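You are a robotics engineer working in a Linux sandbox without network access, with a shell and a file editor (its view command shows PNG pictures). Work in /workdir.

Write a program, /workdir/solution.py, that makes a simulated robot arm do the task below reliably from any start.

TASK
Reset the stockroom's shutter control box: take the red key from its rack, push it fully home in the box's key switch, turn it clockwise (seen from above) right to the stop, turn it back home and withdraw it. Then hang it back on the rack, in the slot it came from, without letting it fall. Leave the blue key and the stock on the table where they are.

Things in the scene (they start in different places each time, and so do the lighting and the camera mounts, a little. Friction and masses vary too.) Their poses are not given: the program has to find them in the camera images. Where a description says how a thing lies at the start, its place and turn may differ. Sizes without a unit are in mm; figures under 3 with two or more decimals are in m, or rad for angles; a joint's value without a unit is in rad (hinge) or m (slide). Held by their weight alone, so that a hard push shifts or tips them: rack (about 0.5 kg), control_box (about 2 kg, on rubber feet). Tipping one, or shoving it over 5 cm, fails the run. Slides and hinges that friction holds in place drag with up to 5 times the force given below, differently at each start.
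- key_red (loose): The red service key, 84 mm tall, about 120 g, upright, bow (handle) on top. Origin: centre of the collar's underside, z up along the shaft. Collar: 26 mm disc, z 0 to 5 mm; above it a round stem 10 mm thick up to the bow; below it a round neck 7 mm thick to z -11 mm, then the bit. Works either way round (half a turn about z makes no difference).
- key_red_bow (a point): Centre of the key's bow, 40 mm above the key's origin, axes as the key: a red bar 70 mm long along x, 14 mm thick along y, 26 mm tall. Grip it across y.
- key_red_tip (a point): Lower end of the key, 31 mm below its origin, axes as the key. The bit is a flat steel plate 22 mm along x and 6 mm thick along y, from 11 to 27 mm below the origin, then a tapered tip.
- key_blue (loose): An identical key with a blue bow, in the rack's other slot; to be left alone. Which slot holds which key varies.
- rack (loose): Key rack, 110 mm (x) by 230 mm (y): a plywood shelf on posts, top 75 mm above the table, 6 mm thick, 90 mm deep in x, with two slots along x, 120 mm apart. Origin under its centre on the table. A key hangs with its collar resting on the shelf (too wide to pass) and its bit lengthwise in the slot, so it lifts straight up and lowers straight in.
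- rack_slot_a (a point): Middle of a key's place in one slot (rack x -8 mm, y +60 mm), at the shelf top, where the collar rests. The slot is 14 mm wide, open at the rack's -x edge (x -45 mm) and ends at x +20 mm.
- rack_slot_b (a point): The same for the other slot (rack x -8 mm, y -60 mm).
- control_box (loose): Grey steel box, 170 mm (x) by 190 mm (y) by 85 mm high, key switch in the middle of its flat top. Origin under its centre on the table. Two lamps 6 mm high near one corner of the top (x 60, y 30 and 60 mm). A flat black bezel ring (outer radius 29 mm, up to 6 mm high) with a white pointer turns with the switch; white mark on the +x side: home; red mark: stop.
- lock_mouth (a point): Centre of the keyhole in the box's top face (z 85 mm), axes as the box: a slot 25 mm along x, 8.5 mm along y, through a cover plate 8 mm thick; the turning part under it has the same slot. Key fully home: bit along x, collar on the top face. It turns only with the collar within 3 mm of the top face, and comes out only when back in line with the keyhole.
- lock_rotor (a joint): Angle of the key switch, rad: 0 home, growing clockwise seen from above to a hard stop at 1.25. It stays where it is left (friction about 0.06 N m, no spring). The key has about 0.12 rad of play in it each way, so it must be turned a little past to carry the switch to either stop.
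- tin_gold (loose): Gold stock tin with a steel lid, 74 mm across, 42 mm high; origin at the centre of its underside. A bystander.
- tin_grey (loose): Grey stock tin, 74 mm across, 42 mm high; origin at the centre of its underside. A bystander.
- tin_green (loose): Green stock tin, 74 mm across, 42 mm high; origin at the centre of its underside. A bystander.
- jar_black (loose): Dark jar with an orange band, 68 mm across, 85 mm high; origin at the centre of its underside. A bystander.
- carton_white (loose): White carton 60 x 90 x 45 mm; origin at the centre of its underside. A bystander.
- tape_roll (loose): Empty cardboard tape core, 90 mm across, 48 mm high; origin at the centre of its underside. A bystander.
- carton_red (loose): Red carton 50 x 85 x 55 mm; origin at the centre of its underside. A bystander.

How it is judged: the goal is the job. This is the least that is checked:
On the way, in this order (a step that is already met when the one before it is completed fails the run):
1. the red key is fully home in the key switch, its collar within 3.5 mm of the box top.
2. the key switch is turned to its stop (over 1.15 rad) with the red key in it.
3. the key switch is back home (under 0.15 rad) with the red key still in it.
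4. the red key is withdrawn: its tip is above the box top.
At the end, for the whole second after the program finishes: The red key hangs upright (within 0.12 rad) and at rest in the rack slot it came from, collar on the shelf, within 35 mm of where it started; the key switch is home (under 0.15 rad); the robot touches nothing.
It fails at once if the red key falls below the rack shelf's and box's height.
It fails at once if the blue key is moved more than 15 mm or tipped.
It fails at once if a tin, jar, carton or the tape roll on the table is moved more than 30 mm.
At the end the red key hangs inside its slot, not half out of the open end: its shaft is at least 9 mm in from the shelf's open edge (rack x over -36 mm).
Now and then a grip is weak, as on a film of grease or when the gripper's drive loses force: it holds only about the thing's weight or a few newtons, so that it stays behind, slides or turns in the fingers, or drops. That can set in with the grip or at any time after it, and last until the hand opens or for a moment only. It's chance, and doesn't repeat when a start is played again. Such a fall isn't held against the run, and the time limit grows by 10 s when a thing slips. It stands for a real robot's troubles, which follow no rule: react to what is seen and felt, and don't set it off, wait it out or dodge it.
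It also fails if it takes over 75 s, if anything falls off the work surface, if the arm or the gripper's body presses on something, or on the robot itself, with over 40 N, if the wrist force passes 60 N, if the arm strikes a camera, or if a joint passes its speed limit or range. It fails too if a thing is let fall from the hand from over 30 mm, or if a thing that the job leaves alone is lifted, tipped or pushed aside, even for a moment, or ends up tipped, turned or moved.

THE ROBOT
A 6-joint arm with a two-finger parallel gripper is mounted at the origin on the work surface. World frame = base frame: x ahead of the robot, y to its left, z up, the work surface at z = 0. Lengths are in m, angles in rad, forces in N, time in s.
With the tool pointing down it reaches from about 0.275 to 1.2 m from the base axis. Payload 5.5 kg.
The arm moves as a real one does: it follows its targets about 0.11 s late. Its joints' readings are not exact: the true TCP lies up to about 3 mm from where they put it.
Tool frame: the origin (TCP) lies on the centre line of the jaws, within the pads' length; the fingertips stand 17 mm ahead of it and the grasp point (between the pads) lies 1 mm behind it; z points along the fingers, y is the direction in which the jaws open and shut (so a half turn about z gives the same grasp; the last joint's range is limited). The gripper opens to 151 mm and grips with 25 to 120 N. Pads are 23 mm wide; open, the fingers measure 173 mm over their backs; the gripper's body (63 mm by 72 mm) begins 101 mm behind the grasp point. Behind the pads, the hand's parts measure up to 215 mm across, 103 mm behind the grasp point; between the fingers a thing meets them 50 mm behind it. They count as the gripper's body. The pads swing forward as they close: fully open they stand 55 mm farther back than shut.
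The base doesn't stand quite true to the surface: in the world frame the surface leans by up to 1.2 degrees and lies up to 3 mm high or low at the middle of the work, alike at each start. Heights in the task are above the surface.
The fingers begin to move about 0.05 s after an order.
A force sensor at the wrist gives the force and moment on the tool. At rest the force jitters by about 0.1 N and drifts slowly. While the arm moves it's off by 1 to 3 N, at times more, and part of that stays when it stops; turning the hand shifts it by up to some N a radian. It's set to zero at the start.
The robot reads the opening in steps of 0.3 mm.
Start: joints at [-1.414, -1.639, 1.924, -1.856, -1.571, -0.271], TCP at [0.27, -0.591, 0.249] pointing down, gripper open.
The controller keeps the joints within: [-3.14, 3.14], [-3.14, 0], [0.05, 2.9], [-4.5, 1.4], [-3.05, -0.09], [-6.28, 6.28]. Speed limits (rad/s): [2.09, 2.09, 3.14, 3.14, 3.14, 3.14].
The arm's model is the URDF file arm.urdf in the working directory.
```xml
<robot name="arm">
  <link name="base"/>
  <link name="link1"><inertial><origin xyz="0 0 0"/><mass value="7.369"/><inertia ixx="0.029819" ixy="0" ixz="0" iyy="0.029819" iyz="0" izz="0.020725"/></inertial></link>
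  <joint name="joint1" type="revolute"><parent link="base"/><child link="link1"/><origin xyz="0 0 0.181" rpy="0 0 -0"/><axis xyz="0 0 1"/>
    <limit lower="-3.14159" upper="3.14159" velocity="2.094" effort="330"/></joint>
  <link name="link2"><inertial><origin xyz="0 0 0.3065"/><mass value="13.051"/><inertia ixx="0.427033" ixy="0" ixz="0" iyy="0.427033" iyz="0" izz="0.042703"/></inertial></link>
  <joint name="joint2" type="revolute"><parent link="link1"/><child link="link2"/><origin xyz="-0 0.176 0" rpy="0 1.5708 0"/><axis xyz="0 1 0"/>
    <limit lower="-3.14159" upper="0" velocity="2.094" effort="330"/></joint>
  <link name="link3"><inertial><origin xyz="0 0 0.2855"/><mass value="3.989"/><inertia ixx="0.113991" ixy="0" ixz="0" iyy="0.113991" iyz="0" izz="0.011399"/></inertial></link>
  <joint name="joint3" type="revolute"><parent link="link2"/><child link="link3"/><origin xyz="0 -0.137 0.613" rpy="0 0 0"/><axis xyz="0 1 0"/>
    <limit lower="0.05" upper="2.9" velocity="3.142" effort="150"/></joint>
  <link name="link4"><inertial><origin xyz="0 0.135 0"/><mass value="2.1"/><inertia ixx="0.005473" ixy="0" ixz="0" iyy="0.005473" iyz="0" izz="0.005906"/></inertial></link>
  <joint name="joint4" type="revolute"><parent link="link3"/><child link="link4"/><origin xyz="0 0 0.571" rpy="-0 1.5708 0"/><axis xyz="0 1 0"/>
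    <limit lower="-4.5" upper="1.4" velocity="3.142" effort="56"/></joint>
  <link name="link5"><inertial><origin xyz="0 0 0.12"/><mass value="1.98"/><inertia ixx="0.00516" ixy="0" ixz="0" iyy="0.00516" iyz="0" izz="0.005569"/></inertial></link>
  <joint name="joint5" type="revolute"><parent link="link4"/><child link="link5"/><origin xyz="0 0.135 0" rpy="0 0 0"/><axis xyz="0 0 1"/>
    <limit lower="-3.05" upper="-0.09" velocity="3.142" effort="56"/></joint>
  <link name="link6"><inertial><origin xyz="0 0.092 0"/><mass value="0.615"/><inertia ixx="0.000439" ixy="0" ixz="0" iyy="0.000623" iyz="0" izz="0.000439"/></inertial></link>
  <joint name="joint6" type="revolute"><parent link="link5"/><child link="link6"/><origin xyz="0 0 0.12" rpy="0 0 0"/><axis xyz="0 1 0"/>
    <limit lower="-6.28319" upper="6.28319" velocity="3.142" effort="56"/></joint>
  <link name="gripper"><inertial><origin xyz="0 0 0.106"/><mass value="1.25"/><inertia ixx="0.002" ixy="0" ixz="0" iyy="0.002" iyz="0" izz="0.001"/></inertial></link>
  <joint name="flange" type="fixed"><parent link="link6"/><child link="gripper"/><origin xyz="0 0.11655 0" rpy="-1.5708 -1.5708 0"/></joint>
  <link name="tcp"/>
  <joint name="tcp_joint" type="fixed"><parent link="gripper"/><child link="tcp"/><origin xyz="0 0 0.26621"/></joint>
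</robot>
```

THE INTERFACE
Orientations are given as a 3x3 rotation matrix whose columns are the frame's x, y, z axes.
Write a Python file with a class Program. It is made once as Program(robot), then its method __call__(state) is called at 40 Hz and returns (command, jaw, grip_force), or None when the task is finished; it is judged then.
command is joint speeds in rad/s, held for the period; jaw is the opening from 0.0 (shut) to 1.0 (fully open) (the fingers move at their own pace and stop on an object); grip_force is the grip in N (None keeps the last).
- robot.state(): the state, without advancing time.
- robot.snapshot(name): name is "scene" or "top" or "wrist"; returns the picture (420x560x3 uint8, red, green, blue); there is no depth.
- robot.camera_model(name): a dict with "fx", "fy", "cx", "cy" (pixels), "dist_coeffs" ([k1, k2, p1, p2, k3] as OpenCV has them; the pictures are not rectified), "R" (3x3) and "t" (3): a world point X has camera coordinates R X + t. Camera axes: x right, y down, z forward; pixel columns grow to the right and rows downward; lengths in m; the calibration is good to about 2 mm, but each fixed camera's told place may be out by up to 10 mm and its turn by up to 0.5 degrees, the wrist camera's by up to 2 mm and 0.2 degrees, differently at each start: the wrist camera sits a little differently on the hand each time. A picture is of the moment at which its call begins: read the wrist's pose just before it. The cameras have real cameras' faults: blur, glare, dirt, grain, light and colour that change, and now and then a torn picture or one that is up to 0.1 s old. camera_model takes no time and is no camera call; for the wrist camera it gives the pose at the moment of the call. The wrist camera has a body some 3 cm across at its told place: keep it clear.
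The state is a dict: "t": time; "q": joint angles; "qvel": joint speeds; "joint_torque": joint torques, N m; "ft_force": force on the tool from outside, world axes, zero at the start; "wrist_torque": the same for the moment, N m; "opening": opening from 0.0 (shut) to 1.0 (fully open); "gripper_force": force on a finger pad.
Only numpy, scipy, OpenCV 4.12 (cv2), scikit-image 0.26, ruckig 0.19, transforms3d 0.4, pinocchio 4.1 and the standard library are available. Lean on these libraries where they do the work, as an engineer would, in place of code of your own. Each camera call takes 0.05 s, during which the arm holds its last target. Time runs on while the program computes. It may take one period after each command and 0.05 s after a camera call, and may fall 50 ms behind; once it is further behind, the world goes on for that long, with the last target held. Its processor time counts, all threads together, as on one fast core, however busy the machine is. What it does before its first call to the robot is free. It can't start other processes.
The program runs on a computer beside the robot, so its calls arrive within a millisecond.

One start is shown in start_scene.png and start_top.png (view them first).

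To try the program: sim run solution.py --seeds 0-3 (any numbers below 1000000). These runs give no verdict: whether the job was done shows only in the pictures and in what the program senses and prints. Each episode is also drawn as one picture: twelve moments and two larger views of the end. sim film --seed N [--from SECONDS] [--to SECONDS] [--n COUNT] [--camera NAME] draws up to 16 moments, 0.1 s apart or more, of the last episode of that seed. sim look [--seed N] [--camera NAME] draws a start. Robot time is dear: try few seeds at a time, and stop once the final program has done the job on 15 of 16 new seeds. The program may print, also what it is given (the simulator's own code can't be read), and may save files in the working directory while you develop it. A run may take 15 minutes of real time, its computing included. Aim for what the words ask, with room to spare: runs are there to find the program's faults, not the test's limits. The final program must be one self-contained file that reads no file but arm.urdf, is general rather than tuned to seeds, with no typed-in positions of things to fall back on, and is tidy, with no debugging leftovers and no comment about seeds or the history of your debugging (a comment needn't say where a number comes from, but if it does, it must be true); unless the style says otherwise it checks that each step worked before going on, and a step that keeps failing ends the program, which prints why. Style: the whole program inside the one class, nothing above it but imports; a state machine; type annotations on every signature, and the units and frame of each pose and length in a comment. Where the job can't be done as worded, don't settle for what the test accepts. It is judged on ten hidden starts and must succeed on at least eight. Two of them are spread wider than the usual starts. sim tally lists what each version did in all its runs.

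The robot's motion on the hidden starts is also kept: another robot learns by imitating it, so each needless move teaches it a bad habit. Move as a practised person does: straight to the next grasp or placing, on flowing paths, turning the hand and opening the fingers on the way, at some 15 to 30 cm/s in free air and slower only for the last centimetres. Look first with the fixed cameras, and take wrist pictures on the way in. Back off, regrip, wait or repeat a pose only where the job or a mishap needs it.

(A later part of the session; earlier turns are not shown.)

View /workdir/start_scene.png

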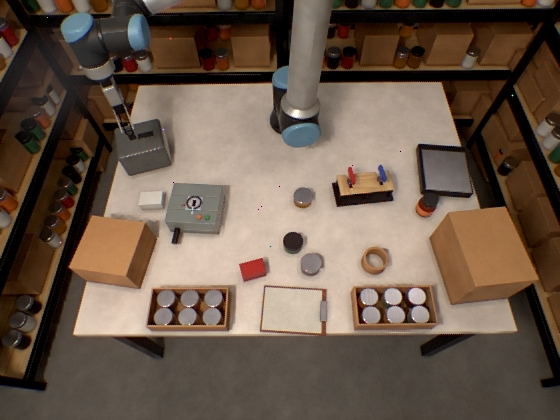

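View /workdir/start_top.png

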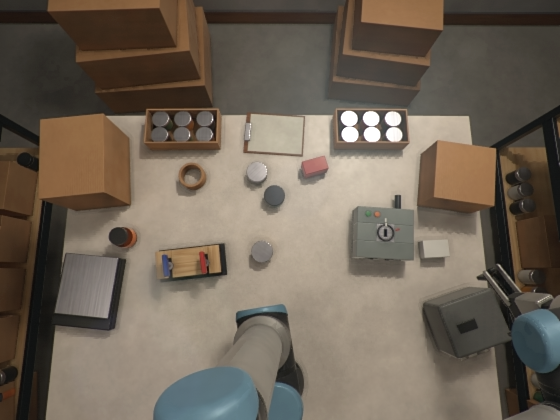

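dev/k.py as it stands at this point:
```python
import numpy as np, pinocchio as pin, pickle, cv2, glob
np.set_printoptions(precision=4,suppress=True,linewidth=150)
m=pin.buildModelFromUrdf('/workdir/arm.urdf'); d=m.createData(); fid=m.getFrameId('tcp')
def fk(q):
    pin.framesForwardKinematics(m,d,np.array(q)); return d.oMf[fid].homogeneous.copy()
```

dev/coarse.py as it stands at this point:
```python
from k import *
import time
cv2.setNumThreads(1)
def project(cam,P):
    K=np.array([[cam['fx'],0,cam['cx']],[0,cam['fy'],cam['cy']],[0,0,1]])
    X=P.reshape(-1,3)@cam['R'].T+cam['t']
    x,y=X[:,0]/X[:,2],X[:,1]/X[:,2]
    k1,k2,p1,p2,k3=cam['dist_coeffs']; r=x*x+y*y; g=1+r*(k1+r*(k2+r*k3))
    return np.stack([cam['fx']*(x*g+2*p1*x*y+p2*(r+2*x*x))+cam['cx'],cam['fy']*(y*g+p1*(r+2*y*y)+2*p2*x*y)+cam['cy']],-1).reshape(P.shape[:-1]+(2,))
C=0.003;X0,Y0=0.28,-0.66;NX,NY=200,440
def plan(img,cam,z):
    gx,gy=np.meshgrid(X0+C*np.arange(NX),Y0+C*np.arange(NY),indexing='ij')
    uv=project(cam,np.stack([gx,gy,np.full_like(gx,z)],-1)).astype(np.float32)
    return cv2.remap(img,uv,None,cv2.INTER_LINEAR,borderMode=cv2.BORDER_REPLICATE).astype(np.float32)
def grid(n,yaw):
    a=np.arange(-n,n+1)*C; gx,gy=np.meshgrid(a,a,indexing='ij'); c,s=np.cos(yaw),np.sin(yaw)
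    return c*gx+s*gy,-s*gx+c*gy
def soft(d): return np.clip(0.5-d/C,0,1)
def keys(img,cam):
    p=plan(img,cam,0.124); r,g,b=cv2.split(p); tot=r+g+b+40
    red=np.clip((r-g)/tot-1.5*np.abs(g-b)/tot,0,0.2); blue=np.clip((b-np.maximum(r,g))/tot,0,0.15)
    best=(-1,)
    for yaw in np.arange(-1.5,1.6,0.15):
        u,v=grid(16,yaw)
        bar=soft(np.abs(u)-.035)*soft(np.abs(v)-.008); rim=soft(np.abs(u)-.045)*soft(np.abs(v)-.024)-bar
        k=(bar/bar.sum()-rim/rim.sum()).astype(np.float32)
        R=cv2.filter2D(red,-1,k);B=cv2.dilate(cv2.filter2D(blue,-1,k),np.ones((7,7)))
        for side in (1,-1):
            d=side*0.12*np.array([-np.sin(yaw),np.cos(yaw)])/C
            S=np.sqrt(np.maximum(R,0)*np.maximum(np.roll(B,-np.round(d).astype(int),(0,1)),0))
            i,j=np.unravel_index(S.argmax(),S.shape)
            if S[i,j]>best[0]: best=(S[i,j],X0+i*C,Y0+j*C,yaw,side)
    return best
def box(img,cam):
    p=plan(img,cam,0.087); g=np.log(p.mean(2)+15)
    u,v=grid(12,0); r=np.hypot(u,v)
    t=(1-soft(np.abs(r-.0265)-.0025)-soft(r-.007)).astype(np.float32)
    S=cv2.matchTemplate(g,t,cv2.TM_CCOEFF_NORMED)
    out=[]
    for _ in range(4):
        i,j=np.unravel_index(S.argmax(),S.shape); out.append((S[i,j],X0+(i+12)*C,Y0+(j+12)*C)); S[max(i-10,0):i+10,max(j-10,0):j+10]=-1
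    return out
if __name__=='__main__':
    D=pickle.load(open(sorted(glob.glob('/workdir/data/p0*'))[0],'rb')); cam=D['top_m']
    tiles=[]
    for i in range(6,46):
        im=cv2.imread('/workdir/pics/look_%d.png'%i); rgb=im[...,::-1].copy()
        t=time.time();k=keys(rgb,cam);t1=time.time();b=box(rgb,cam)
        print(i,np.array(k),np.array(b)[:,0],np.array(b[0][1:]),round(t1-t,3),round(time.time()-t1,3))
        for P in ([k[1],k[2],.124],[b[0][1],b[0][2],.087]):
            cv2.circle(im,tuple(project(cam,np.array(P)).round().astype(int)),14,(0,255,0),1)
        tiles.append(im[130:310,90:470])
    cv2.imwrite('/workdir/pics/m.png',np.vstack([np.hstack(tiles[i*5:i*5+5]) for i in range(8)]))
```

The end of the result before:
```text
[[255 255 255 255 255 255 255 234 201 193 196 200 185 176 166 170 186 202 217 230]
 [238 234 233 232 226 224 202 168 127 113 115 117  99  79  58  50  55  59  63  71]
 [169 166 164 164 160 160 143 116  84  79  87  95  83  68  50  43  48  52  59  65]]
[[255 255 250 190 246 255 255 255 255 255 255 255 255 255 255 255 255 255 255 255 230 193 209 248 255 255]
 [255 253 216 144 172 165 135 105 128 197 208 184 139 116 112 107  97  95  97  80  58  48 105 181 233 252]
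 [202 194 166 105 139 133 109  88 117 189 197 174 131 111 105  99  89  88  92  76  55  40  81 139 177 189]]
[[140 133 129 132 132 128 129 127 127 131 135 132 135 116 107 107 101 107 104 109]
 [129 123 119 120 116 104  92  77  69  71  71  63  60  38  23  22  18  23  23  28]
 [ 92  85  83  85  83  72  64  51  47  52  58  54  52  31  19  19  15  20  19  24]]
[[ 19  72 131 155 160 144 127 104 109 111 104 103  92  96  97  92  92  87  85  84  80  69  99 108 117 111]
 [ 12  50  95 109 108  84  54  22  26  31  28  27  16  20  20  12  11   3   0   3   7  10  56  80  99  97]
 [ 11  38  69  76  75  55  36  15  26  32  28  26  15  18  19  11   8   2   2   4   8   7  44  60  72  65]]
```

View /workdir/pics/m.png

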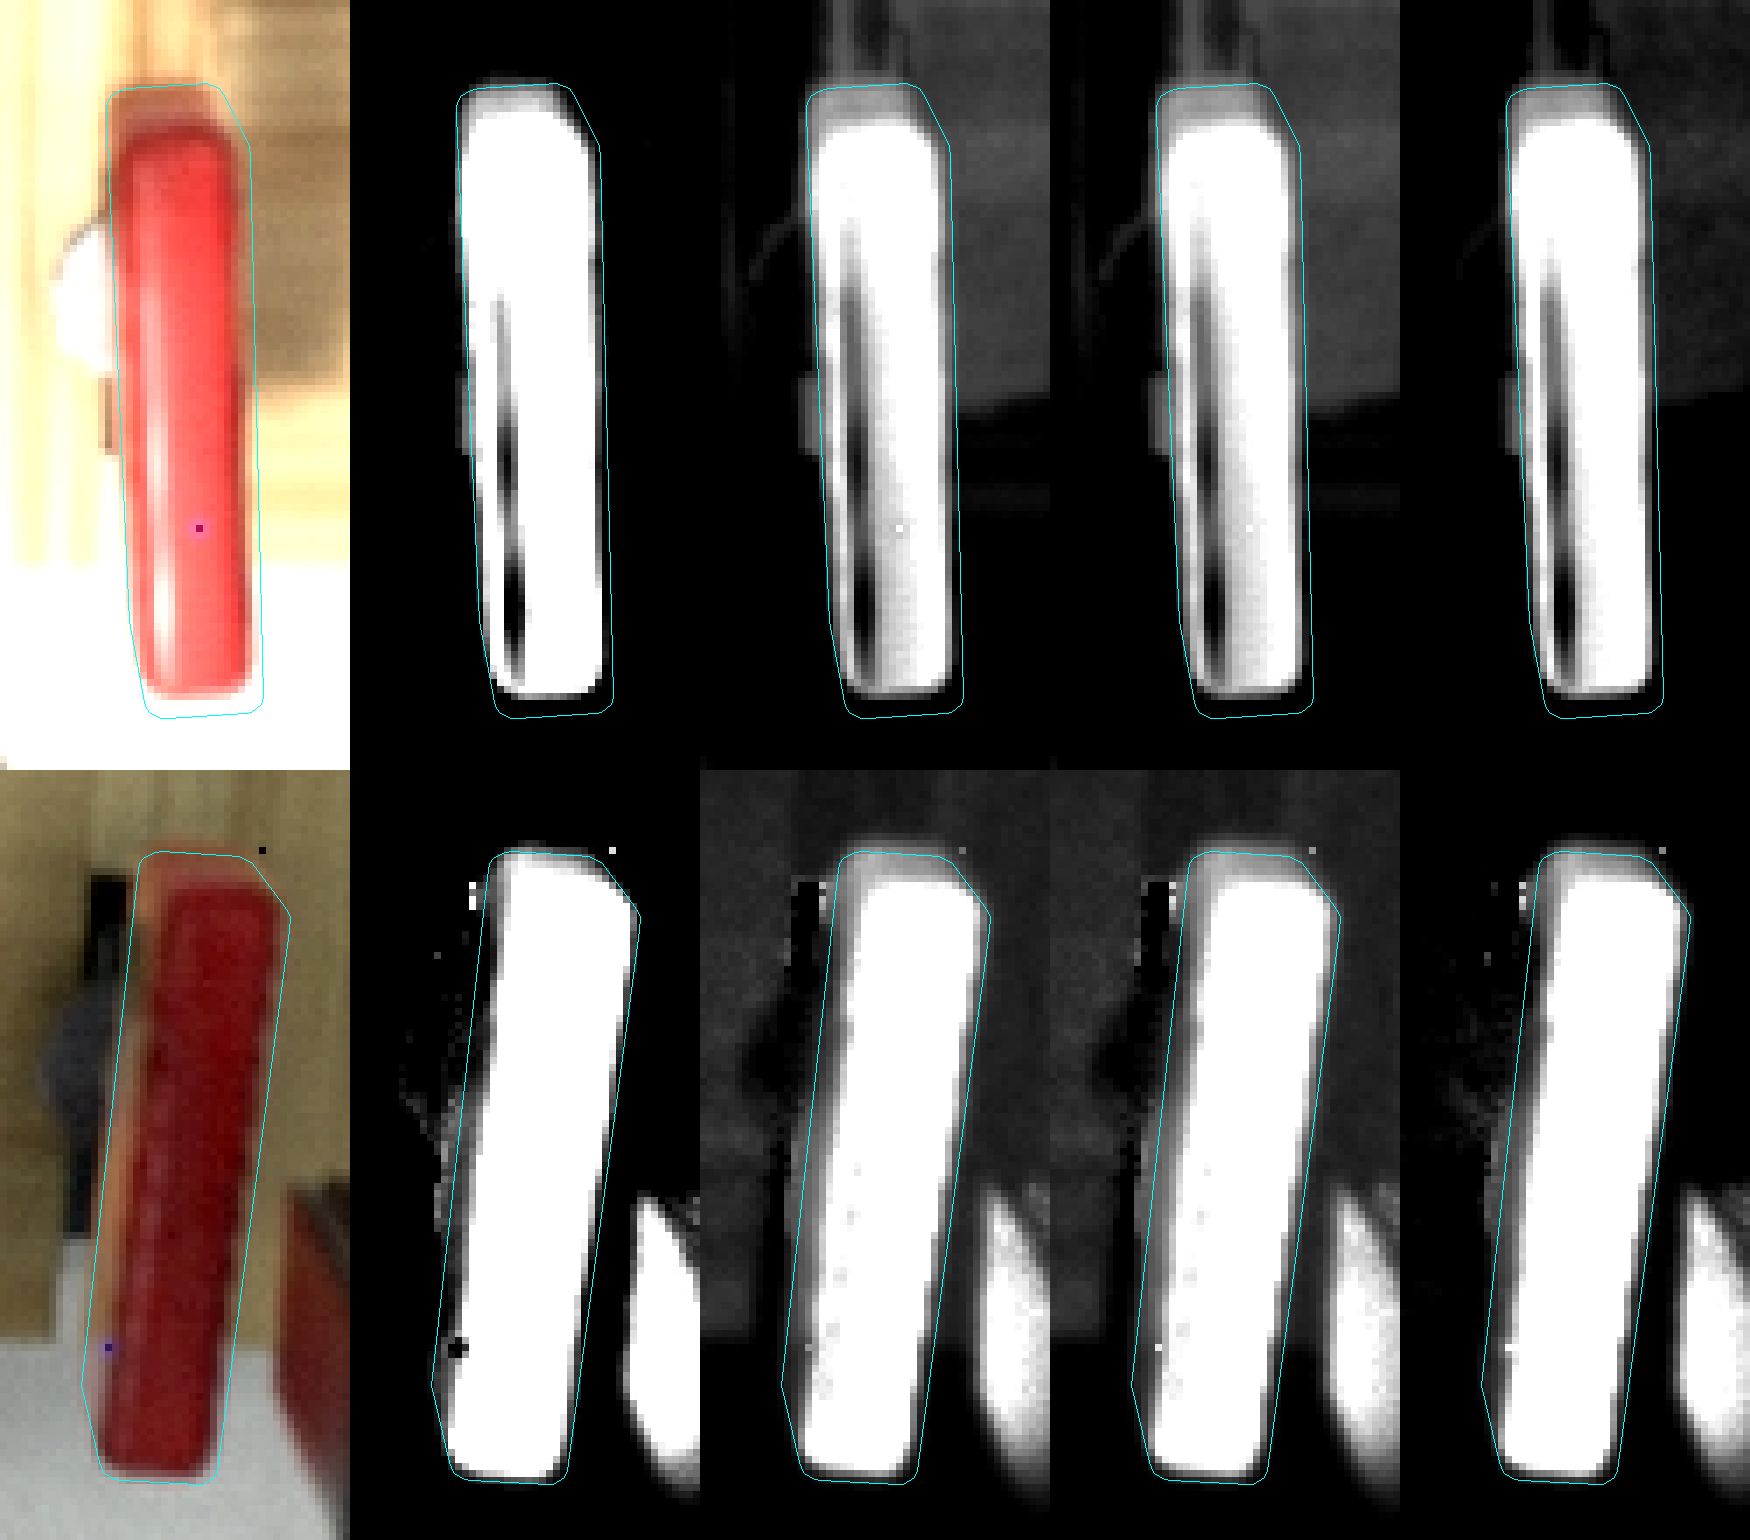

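```bash
cd /workdir; cat > solution.py <<'E'
import itertools
from collections.abc import Callable, Generator
from types import SimpleNamespace
from typing import Any

import cv2
import numpy as np
import pinocchio as pin
from numpy import ndarray
from ruckig import InputParameter, OutputParameter, Ruckig, Synchronization
from scipy.optimize import least_squares
from scipy.spatial.transform import Rotation


class Program:
    Steps = Generator[ndarray, None, Any]
    Model = list[tuple[str, ndarray]]

    DT = 0.025
    FLIP = np.diag([1.0, -1.0, -1.0, 1.0])
    STROKE = 0.151
    SHELF, BOX_TOP = 0.075, 0.085
    BOW_Z, TIP_Z = 0.040, -0.031
    BOW_HALF = np.array([0.035, 0.007, 0.013])
    KEY_PITCH = 0.120
    LAMPS = {"green": (0.060, 0.060), "amber": (0.060, 0.030)}
    TRAVEL, PLAY = 1.25, 0.12
    OPEN, GRIP = 0.045, 60.0

    def __init__(self, robot: Any) -> None:
        cv2.setNumThreads(1)
        self.arm = pin.buildModelFromUrdf("arm.urdf")
        self.arm_data = self.arm.createData()
        self.tcp_id = self.arm.getFrameId("tcp")
        ball = Rotation.create_group("I").apply([0.30, 0.50, 0.81])
        corners = np.array(list(itertools.product((-1, 1), repeat=3))) * (self.BOW_HALF - 0.003)
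        self.bow_model = [("red", (corners[:, None] + 0.003 * ball).reshape(-1, 3) + [0, 0, self.BOW_Z])]
        circle = np.array([[np.cos(a), np.sin(a), 0] for a in np.linspace(0, 2 * np.pi, 32, endpoint=False)])
        self.lock_model = [
            ("dark", np.array(list(itertools.product((-0.0125, 0.0125), (-0.00425, 0.00425), (0,))))),
            ("dark", 0.029 * circle + [0, 0, 0.003]),
            ("light", 0.0235 * circle + [0, 0, 0.003]),
            *((colour, np.vstack([0.0085 * circle + [*xy, z] for z in (0.001, 0.005)]))
              for colour, xy in self.LAMPS.items())]

        self.robot = robot
        self.now = robot.state()
        self.q = self.now["q"].copy()
        self.planner, self.plan, self.planned = Ruckig(6, self.DT), InputParameter(6), OutputParameter(6)
        self.plan.current_position = self.hand()
        self.plan.max_acceleration = [0.8, 0.8, 0.8, 4.0, 4.0, 4.0]
        self.plan.max_jerk = [6.0, 6.0, 8.0, 30.0, 30.0, 30.0]
        self.plan.per_dof_synchronization = [Synchronization.No if axis == 2 else Synchronization.Time for axis in range(6)]
        self.gap = self.STROKE
        self.state = "survey"
        self.machine = self.run()

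    def __call__(self, state: dict) -> tuple[ndarray, float, float] | None:
        self.now = state
        command = next(self.machine, None)
        return None if command is None else (command, self.gap / self.STROKE, self.GRIP)

    def run(self) -> Steps:
        while self.state != "done":
            self.state = yield from getattr(self, self.state)()

    # states
    def survey(self) -> Steps:
        picture = self.take("top")
        self.key, self.lock = self.spot_key(picture), self.spot_lock(picture, np.array([0.56, 0, self.BOX_TOP]), (0.30, 0.62), 0.003)
        print("coarse", self.key, self.lock)
        yield np.zeros(6)
        return "reach"

    def reach(self) -> Steps:
        self.gap = self.OPEN
        sights = []
        marks = [0.20, 0.13, 0.05, 0.008]
        while True:
            goal = self.key + [0, 0, self.BOW_Z, 0, 0, 0]
            away = np.linalg.norm((goal - self.hand())[:2])
            if marks and away < marks[0]:
                marks = [m for m in marks if m < away]
                self.key = self.sight_key(sights)
            if marks or away > 0.008:
                goal[2] += 0.125 if away > 0.10 else 0.055
            yield self.fly(goal, 0.15)
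            if not marks and np.linalg.norm((goal - self.hand())[:3]) < 0.002 and away < 0.002:
                return "grip"

    def grip(self) -> Steps:
        self.gap = 0.0
        for _ in range(40):
            yield self.fly(self.key + [0, 0, self.BOW_Z, 0, 0, 0])
            if self.now["gripper_force"] > 0.7 * self.GRIP:
                break
        self.home = self.key.copy()
        self.held = self.pose_of(np.linalg.inv(self.frame(self.hand())) @ self.frame(self.key))
        self.sight_held()
        return "carry"

    def carry(self) -> Steps:
        start = self.target()
        cruise = start[2] + 0.115
        while self.hand()[2] < start[2] + 0.03:
            yield self.fly(np.r_[start[:2], cruise, start[3:]])
        self.sight_held()
        sights = []
        marks = [0.20, 0.13, 0.07, 0.03]
        while True:
            goal = self.hand_for(self.lock + [0, 0, 0.005 - self.TIP_Z, 0, 0, 0])
            away = np.linalg.norm((goal - self.hand())[:2])
            if marks and away < marks[0]:
                marks = [m for m in marks if m < away]
                self.lock = self.sight_lock(sights)
            if marks or away > 0.012:
                goal[2] = cruise if away > 0.10 else goal[2] + 0.02
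            yield self.fly(goal, 0.15)
            if not marks and np.linalg.norm((goal - self.hand())[:3]) < 0.001:
                return "insert"

    def insert(self) -> Steps:
        self.take("wrist")
        for _ in range(4):
            yield self.slide(np.zeros(6))
        self.tare()
        quiet = 0
        for _ in range(320):
            yield self.slide(self.comply(0.010, 8.0))
            quiet = quiet + 1 if self.load()[2] > 6 else 0
            if quiet > 12:
                break
        print("seat", (self.hand() - self.hand_for(self.lock)).round(4), self.hand().round(4))
        return "turn" if self.hand()[2] - self.hand_for(self.lock)[2] < 0.008 else "done"

    def turn(self) -> Steps:
        zero = self.target()[3]
        for sense, end in ((-1, zero - self.TRAVEL - self.PLAY), (1, zero + self.PLAY)):
            while sense * (self.hand()[3] - end) < 0.15 and -sense * self.load()[5] < 0.5:
                speed = self.comply(0.005, 3.0)
                speed[3] = sense * np.clip(3 * sense * (end - self.target()[3]), 0.15, 0.8)
                yield self.slide(speed)
            print("stop", self.hand()[3] - zero)
            self.take("wrist")
        while self.target()[3] > zero:
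            yield self.slide(self.comply(0.005, 3.0) + [0, 0, 0, -0.5, 0, 0])
        for _ in range(8):
            yield self.slide(self.comply(0.005, 3.0))
        return "withdraw"

    def withdraw(self) -> Steps:
        start = self.target()
        while self.hand()[2] < start[2] + 0.035:
            speed = self.comply(0, 0)
            speed[2] = 0.04
            yield self.slide(speed)
            if self.load()[2] < -20:
                return "done"
        self.sight_held()
        cruise = self.home[2] + self.BOW_Z + 0.11
        while True:
            goal = self.hand_for(self.home + [0, 0, 0.006, 0, 0, 0])
            away = np.linalg.norm((goal - self.hand())[:2])
            if away > 0.003:
                goal[2] = cruise if away > 0.06 else goal[2] + 0.04
            yield self.fly(goal, 0.12)
            if np.linalg.norm((goal - self.hand())[:3]) < 0.001 and away < 0.002:
                break
        self.tare()
        for _ in range(80):
            yield self.slide(self.comply(0.01, 4.0))
            if self.load()[2] > 3:
                break
        print("hung", (self.hand() - self.hand_for(self.home)).round(4), self.hand().round(4))
        self.gap = self.OPEN
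        for _ in range(12):
            yield self.slide(np.zeros(6))
        goal = self.target() + [0, 0, 0.06, 0, 0, 0]
        while goal[2] - self.hand()[2] > 0.003:
            yield self.fly(goal)
        self.take("wrist")
        return "done"

    # motion
    @staticmethod
    def frame(pose: ndarray) -> ndarray:
        matrix = np.eye(4)
        matrix[:3, 3], matrix[:3, :3] = pose[:3], pin.rpy.rpyToMatrix(pose[5], pose[4], pose[3])
        return matrix

    @staticmethod
    def pose_of(matrix: ndarray) -> ndarray:
        return np.r_[matrix[:3, 3], pin.rpy.matrixToRpy(matrix[:3, :3].copy())[::-1]]

    def kinematics(self, q: ndarray) -> ndarray:
        pin.framesForwardKinematics(self.arm, self.arm_data, q)
        return self.arm_data.oMf[self.tcp_id].homogeneous @ self.FLIP

    def hand(self) -> ndarray:
        return self.pose_of(self.kinematics(self.now["q"]))

    def target(self) -> ndarray:
        return np.array(self.plan.current_position)

    def hand_for(self, key: ndarray) -> ndarray:
        return self.pose_of(self.frame(key) @ np.linalg.inv(self.frame(self.held)))

    def track(self) -> ndarray:
        wanted, q = self.frame(self.target()), self.q.copy()
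        for _ in range(2):
            reached = self.kinematics(q)
            error = np.r_[wanted[:3, 3] - reached[:3, 3], pin.log3(wanted[:3, :3] @ reached[:3, :3].T)]
            jacobian = pin.computeFrameJacobian(self.arm, self.arm_data, q, self.tcp_id, pin.LOCAL_WORLD_ALIGNED)
            q += np.linalg.lstsq(jacobian, error, rcond=1e-3)[0]
        speeds = (q - self.q) / self.DT
        speeds /= max(1.0, np.max(np.abs(speeds) / (0.8 * self.arm.velocityLimit)))
        self.q += speeds * self.DT
        return speeds

    def fly(self, goal: ndarray, climb: float = 0.2) -> ndarray:
        self.plan.target_position = goal
        self.plan.max_velocity = [0.25, 0.28, climb, 1.2, 1.0, 1.0]
        self.planner.update(self.plan, self.planned)
        self.planned.pass_to_input(self.plan)
        return self.track()

    def slide(self, speed: ndarray) -> ndarray:
        self.plan.current_position = self.target() + speed * self.DT
        self.plan.current_velocity, self.plan.current_acceleration = speed, np.zeros(6)
        return self.track()

    def tare(self) -> None:
        self.bias = np.r_[self.now["ft_force"], self.now["wrist_torque"]]

    def load(self) -> ndarray:
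        return np.r_[self.now["ft_force"], self.now["wrist_torque"]] - self.bias

    def comply(self, sink: float, push: float) -> ndarray:
        load = self.load()
        side = load[:2] - np.clip(load[:2], -2.0, 2.0)
        return np.r_[np.clip(0.0005 * side, -0.01, 0.01), np.clip(0.001 * (load[2] - push), -sink, 0.01), 0, 0, 0]

    # vision
    def take(self, name: str) -> SimpleNamespace:
        self.now = self.robot.state()
        camera = self.robot.camera_model(name)
        image = cv2.medianBlur(self.robot.snapshot(name), 3).astype(np.float32)
        return SimpleNamespace(image=image, camera=camera, eye=-camera["R"].T @ camera["t"],
                               hand=self.frame(self.hand()), gap=self.now["opening"] * self.STROKE)

    @staticmethod
    def project(camera: dict, points: ndarray) -> ndarray:
        seen = points @ camera["R"].T + camera["t"]
        x, y = seen[..., 0] / seen[..., 2], seen[..., 1] / seen[..., 2]
        k1, k2, p1, p2, k3 = camera["dist_coeffs"]
        r = np.minimum(x * x + y * y, 2.0)
        radial = 1 + r * (k1 + r * (k2 + r * k3))
        return np.stack([camera["fx"] * (x * radial + 2 * p1 * x * y + p2 * (r + 2 * x * x)) + camera["cx"],
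                         camera["fy"] * (y * radial + p1 * (r + 2 * y * y) + 2 * p2 * x * y) + camera["cy"]], -1)

    @staticmethod
    def tint(rgb: ndarray, colour: str) -> ndarray:
        r, g, b = np.moveaxis(rgb, -1, 0)
        total = r + g + b + 40
        if colour == "red":
            return np.clip((r - g - np.abs(g - b)) / total / 0.15, 0, 1)
        if colour == "blue":
            return np.clip((b - np.maximum(r, g)) / total / 0.15, 0, 1)
        if colour == "green":
            return (g - (r + b) / 2) / total / 0.15
        if colour == "amber":
            return (r - b) / total / 0.25
        return np.log(total) if colour == "light" else -np.log(total)

    def plan_view(self, picture: SimpleNamespace, centre: ndarray, half: tuple[float, float], cell: float) -> tuple[ndarray, ndarray]:
        x, y = (np.arange(-h, h + cell / 2, cell) for h in half)
        points = np.stack(np.meshgrid(x, y, [0.0], indexing="ij"), -1)[:, :, 0] + centre
        pixels = self.project(picture.camera, points).astype(np.float32)
        return cv2.remap(picture.image, pixels, None, cv2.INTER_LINEAR, borderMode=cv2.BORDER_REPLICATE), points

    @staticmethod
    def peaks(score: ndarray, count: int) -> list[tuple[int, int]]:
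        rows, columns = np.nonzero(score == cv2.dilate(score, np.ones((15, 15))))
        return [(rows[i], columns[i]) for i in np.argsort(-score[rows, columns])[:count]]

    def spot_bow(self, picture: SimpleNamespace, centre: ndarray, yaws: ndarray, colour: str, span: float) -> tuple[float, ndarray]:
        cell = 0.002
        view, points = self.plan_view(picture, centre, (span + 0.046, span + 0.046), cell)
        shade = self.tint(view, colour)
        x, y = np.mgrid[-23:24, -23:24] * cell
        best = (-np.inf, None)
        for yaw in yaws:
            along, across = np.abs(x * np.cos(yaw) + y * np.sin(yaw)), np.abs(y * np.cos(yaw) - x * np.sin(yaw))
            bar = np.clip((0.036 - along) / cell, 0, 1) * np.clip((0.009 - across) / cell, 0, 1)
            rim = (along < 0.044) * (across < 0.022) - bar
            score = cv2.matchTemplate(shade, (bar / bar.sum() - rim / rim.sum()).astype(np.float32), cv2.TM_CCORR)
            _, value, _, (column, row) = cv2.minMaxLoc(score)
            if value > best[0]:
                best = (value, np.r_[points[row + 23, column + 23], yaw, 0, 0])
        return best

    def spot_key(self, picture: SimpleNamespace) -> ndarray | None:
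        view, points = self.plan_view(picture, np.array([0.56, 0, self.SHELF + self.BOW_Z + 0.006]), (0.30, 0.62), 0.004)
        found = {}
        for colour in ("red", "blue"):
            shade = self.tint(view, colour)
            blobs = cv2.GaussianBlur(shade, (0, 0), 3) - cv2.GaussianBlur(shade, (0, 0), 6)
            found[colour] = [points[cell] for cell in self.peaks(blobs, 6)]
        best = (0.1, None)
        for red, blue in itertools.product(found["red"], found["blue"]):
            if abs(np.linalg.norm(red - blue) - self.KEY_PITCH) > 0.025:
                continue
            yaw = np.arctan2(*(blue - red)[1::-1]) % np.pi - np.pi / 2
            (a, pose), (b, _) = (self.spot_bow(picture, at, yaw + np.linspace(-0.2, 0.2, 5), colour, 0.02) for at, colour in ((red, "red"), (blue, "blue")))
            if min(a, b) > best[0]:
                best = (min(a, b), np.r_[pose[:2], self.SHELF, pose[3:]])
        return best[1]

    def spot_lock(self, picture: SimpleNamespace, centre: ndarray, half: tuple[float, float], cell: float) -> ndarray | None:
        view, points = self.plan_view(picture, centre, half, cell)
        size = round(0.036 / cell)
        radius = np.hypot(*np.mgrid[-size:size + 1, -size:size + 1]) * cell
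        black = np.clip(0.5 + np.maximum(0.0028 - np.abs(radius - 0.0262), 0.007 - radius) / cell, 0, 1)
        score = cv2.matchTemplate(self.tint(view, "dark"), black.astype(np.float32), cv2.TM_CCOEFF_NORMED)
        yaws = np.arange(-np.pi, np.pi, 0.03)
        best = (0.5, None)
        for row, column in self.peaks(score, 4):
            at = points[row + size, column + size]
            lamps = np.zeros(len(yaws))
            for colour, (x, y) in self.LAMPS.items():
                places = at + np.c_[x * np.cos(yaws) - y * np.sin(yaws), x * np.sin(yaws) + y * np.cos(yaws), 0 * yaws]
                shade = self.tint(cv2.remap(picture.image, self.project(picture.camera, places[None]).astype(np.float32), None, cv2.INTER_LINEAR), colour)[0]
                lamps += np.clip(shade - np.median(shade), 0, 0.6)
            lamps = np.convolve(lamps, np.hanning(9) / 4, "same")
            value = score[row, column] + 0.4 * lamps.max()
            if value > best[0]:
                best = (value, np.r_[at, yaws[lamps.argmax()], 0, 0])
        return best[1]

    def in_view(self, picture: SimpleNamespace, points: ndarray) -> ndarray:
        to_hand = np.linalg.inv(picture.hand)
        eye, local = (p @ to_hand[:3, :3].T + to_hand[:3, 3] for p in (picture.eye, points))
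        crossing = eye + (local - eye) * ((eye[0] - 0.0135) / np.maximum(eye[0] - local[:, :1], 1e-6))
        side = np.abs(crossing[:, 1])
        hidden = (local[:, 0] < 0.0135) & (crossing[:, 2] > -0.020) & (side > picture.gap / 2 - 0.004) & (side < picture.gap / 2 + 0.06)
        pixels = self.project(picture.camera, points)
        return ~hidden & np.all((pixels > 6) & (pixels < np.array(picture.image.shape[1::-1]) - 6), axis=1)

    def trace(self, picture: SimpleNamespace, model: Model, pose: ndarray, reach: float) -> SimpleNamespace:
        placed = self.frame(pose)
        offsets = np.arange(-reach, reach + 0.25, 0.5)
        rows = []
        for part, (colour, cloud) in enumerate(model):
            pixels = self.project(picture.camera, cloud @ placed[:3, :3].T + placed[:3, 3])
            hull = cv2.convexHull(pixels.astype(np.float32), returnPoints=False)[:, 0]
            hull = np.r_[hull, hull[0]]
            sides = np.diff(pixels[hull], axis=0)
            lengths = np.linalg.norm(sides, axis=1)
            arc = np.r_[0, np.cumsum(lengths)]
            stations = np.arange(1.0, arc[-1], 2.0)
            side = np.searchsorted(arc, stations) - 1
            share = ((stations - arc[side]) / lengths[side])[:, None]
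            points = cloud[hull[side]] * (1 - share) + cloud[hull[side + 1]] * share
            normals = np.c_[sides[side, 1], -sides[side, 0]] / lengths[side, None]
            world = points @ placed[:3, :3].T + placed[:3, 3]
            pixels = self.project(picture.camera, world)
            lines = (pixels[:, None] + offsets[:, None] * normals[:, None]).astype(np.float32)
            profile = self.tint(cv2.remap(picture.image, lines, None, cv2.INTER_LINEAR), colour)
            fall = cv2.GaussianBlur(profile[:, :-2] - profile[:, 2:], (7, 1), 1.2, borderType=cv2.BORDER_REPLICATE)
            peak = fall[:, 1:-1].argmax(1) + 1
            before, top, after = (fall[np.arange(len(peak)), peak + i] for i in (-1, 0, 1))
            shift = offsets[peak + 1] + 0.25 * (before - after) / np.minimum(before - 2 * top + after, -1e-6)
            good = (top > 0.04) & (top >= before) & (top >= after)
            rows.append(np.c_[points, normals, pixels + shift[:, None] * normals, np.full(len(peak), part), good][self.in_view(picture, world)])
        table = np.vstack(rows)
        kept = table[table[:, 8] > 0]
        return SimpleNamespace(points=kept[:, :3], normals=kept[:, 3:5], pixels=kept[:, 5:7], parts=kept[:, 7].astype(int), sought=len(table))

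    def fit(self, picture: SimpleNamespace, model: Model, guess: ndarray, freedom: ndarray, reaches: tuple[float, ...]) -> tuple[ndarray, float]:
        free = np.nonzero(freedom)[0]
        axes = np.eye(6)[free] * freedom
        x = np.zeros(len(free) + len(model))

        def misses(x: ndarray) -> ndarray:
            placed = self.frame(guess + x[:len(free)] @ axes)
            pixels = self.project(picture.camera, edges.points @ placed[:3, :3].T + placed[:3, 3])
            return np.r_[((pixels - edges.pixels) * edges.normals).sum(1) + x[len(free) + edges.parts], 0.7 * x]

        for reach in reaches:
            edges = self.trace(picture, model, guess + x[:len(free)] @ axes, reach)
            result = least_squares(misses, x, loss="soft_l1", f_scale=0.4, max_nfev=6)
            x = result.x
        return guess + x[:len(free)] @ axes, np.sum(np.abs(result.fun[:-len(x)]) < 1.0) / max(edges.sought, 20)

    @staticmethod
    def triangulate(sights: list[tuple[ndarray, ndarray]], depth_error: float) -> ndarray:
        eyes, poses = map(np.array, zip(*sights))
        rays = poses[:, :3] - eyes
        rays /= np.linalg.norm(rays, axis=1, keepdims=True)

        def misses(point: ndarray) -> ndarray:
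            offsets = point - poses[:, :3]
            along = (offsets * rays).sum(1)
            return np.r_[(offsets - along[:, None] * rays).ravel() / 0.0005, along / depth_error]

        height = least_squares(misses, poses[-1, :3], loss="soft_l1", x_scale=0.001).x[2]
        return np.r_[poses[-1, :3] + rays[-1] * (height - poses[-1, 2]) / rays[-1, 2], np.median(poses[-3:, 3]), 0, 0]

    def sight_key(self, sights: list) -> ndarray:
        picture = self.take("wrist")
        rise = np.array([0, 0, self.BOW_Z, 0, 0, 0])
        _, bow = self.spot_bow(picture, (self.key + rise)[:3], self.key[3] + np.linspace(-0.16, 0.16, 5), "red", 0.04)
        pose, match = self.fit(picture, self.bow_model, bow - rise, np.array([0.01, 0.01, 0.001, 0.2, 0, 0]), (6, 3, 3))
        sights.append((picture.eye, pose + rise))
        out = self.triangulate(sights, 0.01) - rise
        print("key", pose.round(4)[:4], round(match, 2), out.round(4)[:4])
        return out

    def sight_lock(self, sights: list) -> ndarray:
        picture = self.take("wrist")
        guess = self.spot_lock(picture, self.lock[:3], (0.076, 0.076), 0.002)
        if guess is None:
            print("lock unseen")
            return self.lock
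        pose, match = self.fit(picture, self.lock_model, guess, np.array([0.01, 0.01, 0.005, 0.2, 0, 0]), (5, 3))
        sights.append((picture.eye, pose))
        out = self.triangulate(sights, 0.003)
        print("lock", pose.round(4)[:4], round(match, 2), out.round(4)[:4])
        return out

    def sight_held(self) -> None:
        picture = self.take("wrist")
        camera, hand = picture.camera, picture.hand
        picture.camera = {**camera, "R": camera["R"] @ hand[:3, :3], "t": camera["R"] @ hand[:3, 3] + camera["t"]}
        picture.eye, picture.hand = hand[:3, :3].T @ (picture.eye - hand[:3, 3]), np.eye(4)
        guess = self.held * [1, 1, 1, 0, 1, 0]
        pose, match = self.fit(picture, self.bow_model, guess, np.array([0.003, 0.003, 0, 0, 0, 0]), (6, 3))
        print("held", guess.round(4), pose.round(4), round(match, 2))
        self.held = guess
        self.held[1] = pose[1]
E
cat > dev/mk.py <<'E'
import sys
src=open('/workdir/solution.py').read()
extra=open(sys.argv[1]).read() if len(sys.argv)>1 else ''
open('/workdir/dev/rec.py','w').write(src+'''
import pickle, os, time
Base=Program
class Spy:
    def __init__(s,r,p): s.r=r; s.p=p
    def state(s): return s.r.state()
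    def camera_model(s,n): return s.r.camera_model(n)
    def snapshot(s,n):
        st=s.r.state(); c=s.r.camera_model(n); im=s.r.snapshot(n); s.p.pics.append((s.p.state,n,st,c,im)); return im
class Program(Base):
    def __init__(self,robot):
        self.pics=[]; self.log=[]; self.last=None; self.fn='/workdir/data/r%d.pkl'%time.time_ns()
        super().__init__(Spy(robot,self))
    def __call__(self,s):
        out=super().__call__(s)
        self.log.append((self.state,s,self.target(),self.hand()))
        if self.state!=self.last: print('>>%.2f %s'%(s['t'],self.state)); self.last=self.state
        if out is None or abs(s['t']-70)<0.013:
            pickle.dump((self.log,self.pics),open(self.fn,'wb')); print(self.fn)
        return out
'''+extra)
E
cat > dev/tc.py <<'E'
from k import *
import sys,time; sys.path.insert(0,'/workdir'); import os; os.chdir('/workdir')
from solution import Program
D=pickle.load(open(sorted(glob.glob('/workdir/data/p0*'))[0],'rb'))
class R:
    def state(s): return D['state']
    def camera_model(s,n): return D[n+'_m']
    def snapshot(s,n): return s.im
r=R();p=Program(r)
for i in range(6,46):
    r.im=cv2.imread('/workdir/pics/look_%d.png'%i)[...,::-1].copy(); t=time.time(); pic=p.take('top')
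    k=p.spot_key(pic); l=p.spot_lock(pic,np.array([.56,0,.085]),(.3,.62),.003); print(i,k,l,round(time.time()-t,3))
E
cd dev; python tc.py
```

```text
6 [ 0.558  0.244  0.075 -0.204  0.     0.   ] [ 0.5    -0.311   0.085  -0.2316  0.      0.    ] 0.058
7 [ 0.47   -0.092   0.075  -0.1371  0.      0.    ] [ 0.482   0.37    0.085  -0.2916  0.      0.    ] 0.09
8 [ 0.608   0.208   0.075  -0.1345  0.      0.    ] [ 0.551  -0.257   0.085  -0.1716  0.      0.    ] 0.045
9 [ 0.584  -0.214   0.075  -0.2368  0.      0.    ] [0.524  0.214  0.085  0.1884 0.     0.    ] 0.04
10 [0.538  0.25   0.075  0.0371 0.     0.    ] [ 0.572  -0.206   0.085  -0.1416  0.      0.    ] 0.065
11 [ 0.542  -0.292   0.075   0.0371  0.      0.    ] [0.53   0.223  0.085  0.3384 0.     0.    ] 0.09
12 [ 0.57   0.224  0.075 -0.204  0.     0.   ] [ 0.527  -0.323   0.085   0.1584  0.      0.    ] 0.064
13 [ 0.362  0.246  0.075 -0.245  0.     0.   ] [ 0.452  -0.278   0.085  -0.2616  0.      0.    ] 0.064
14 [ 0.514 -0.138  0.075 -0.311  0.     0.   ] [ 0.62    0.181   0.085  -0.2916  0.      0.    ] 0.064
15 [ 0.478  -0.266   0.075  -0.2547  0.      0.    ] [ 0.539   0.223   0.085  -0.3516  0.      0.    ] 0.063
16 [ 0.466  -0.284   0.075   0.1651  0.      0.    ] [0.653  0.166  0.085  0.0984 0.     0.    ] 0.063
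17 [ 0.47   0.252  0.075 -0.211  0.     0.   ] [ 0.47   -0.392   0.085  -0.1116  0.      0.    ] 0.039
18 [ 0.604  -0.206   0.075  -0.1333  0.      0.    ] [0.479  0.256  0.085  0.2484 0.     0.    ] 0.041
19 [ 0.564   0.142   0.075  -0.1689  0.      0.    ] [ 0.584  -0.32    0.085   0.0084  0.      0.    ] 0.111
20 [ 0.528  -0.35    0.075  -0.2707  0.      0.    ] [0.605  0.274  0.085  0.0384 0.     0.    ] 0.065
21 [ 0.482 -0.276  0.075 -0.304  0.     0.   ] [0.416  0.316  0.085  0.0384 0.     0.    ] 0.065
22 [ 0.46  -0.254  0.075 -0.1    0.     0.   ] [0.422  0.352  0.085  0.3384 0.     0.    ] 0.063
23 [ 0.602  0.224  0.075 -0.111  0.     0.   ] [ 0.488  -0.101   0.085  -0.2916  0.      0.    ] 0.041
24 [ 0.506  -0.268   0.075   0.0333  0.      0.    ] [0.518  0.289  0.085  0.2184 0.     0.    ] 0.086
25 [ 0.512  0.128  0.075 -0.304  0.     0.   ] [ 0.62   -0.308   0.085  -0.2316  0.      0.    ] 0.071
26 [ 0.464  -0.122   0.075   0.0334  0.      0.    ] [ 0.575   0.292   0.085  -0.3516  0.      0.    ] 0.047
27 [0.488  0.214  0.075  0.0326 0.     0.    ] [ 0.557  -0.182   0.085   0.2184  0.      0.    ] 0.046
28 [0.642  0.168  0.075  0.1707 0.     0.    ] [ 0.584  -0.254   0.085  -0.2916  0.      0.    ] 0.086
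29 [ 0.612  -0.136   0.075  -0.0368  0.      0.    ] [ 0.527   0.145   0.085  -0.2616  0.      0.    ] 0.039
30 [ 0.542   0.262   0.075  -0.1881  0.      0.    ] [ 0.578  -0.197   0.085   0.3084  0.      0.    ] 0.061
31 [0.568  0.274  0.075  0.0311 0.     0.    ] [ 0.593  -0.329   0.085  -0.0516  0.      0.    ] 0.063
32 [0.402  0.276  0.075  0.2689 0.     0.    ] [ 0.584  -0.287   0.085  -0.2616  0.      0.    ] 0.063
33 [ 0.456  -0.286   0.075  -0.0707  0.      0.    ] [ 0.464   0.331   0.085  -0.2616  0.      0.    ] 0.111
34 [ 0.518 -0.27   0.075 -0.104  0.     0.   ] [0.419  0.178  0.085  0.1284 0.     0.    ] 0.041
35 [ 0.482  -0.16    0.075  -0.2974  0.      0.    ] [ 0.545   0.163   0.085  -0.0216  0.      0.    ] 0.04
36 [0.496  0.254  0.075  0.1371 0.     0.    ] [ 0.488  -0.278   0.085   0.2184  0.      0.    ] 0.04
37 [ 0.544  -0.274   0.075   0.3606  0.      0.    ] [0.62   0.127  0.085  0.3084 0.     0.    ] 0.086
38 [ 0.414   0.428   0.075  -0.0035  0.      0.    ] [ 0.548  -0.2     0.085   0.2184  0.      0.    ] 0.064
39 [ 0.398  -0.168   0.075   0.0666  0.      0.    ] [ 0.506   0.166   0.085  -0.3216  0.      0.    ] 0.093
40 [0.49   0.158  0.075  0.1345 0.     0.    ] [ 0.515  -0.239   0.085  -0.0216  0.      0.    ] 0.04
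41 [ 0.54   -0.298   0.075  -0.1692  0.      0.    ] [ 0.554   0.337   0.085  -0.1716  0.      0.    ] 0.086
42 [ 0.488 -0.378  0.075 -0.304  0.     0.   ] [ 0.524   0.337   0.085  -0.0816  0.      0.    ] 0.041
43 [0.484  0.148  0.075  0.1368 0.     0.    ] [ 0.479  -0.215   0.085   0.0384  0.      0.    ] 0.089
44 [0.632  0.254  0.075  0.1326 0.     0.    ] [ 0.515  -0.29    0.085   0.1584  0.      0.    ] 0.11
45 [0.448  0.15   0.075  0.1974 0.     0.    ] [ 0.527  -0.263   0.085  -0.2016  0.      0.    ] 0.038
```

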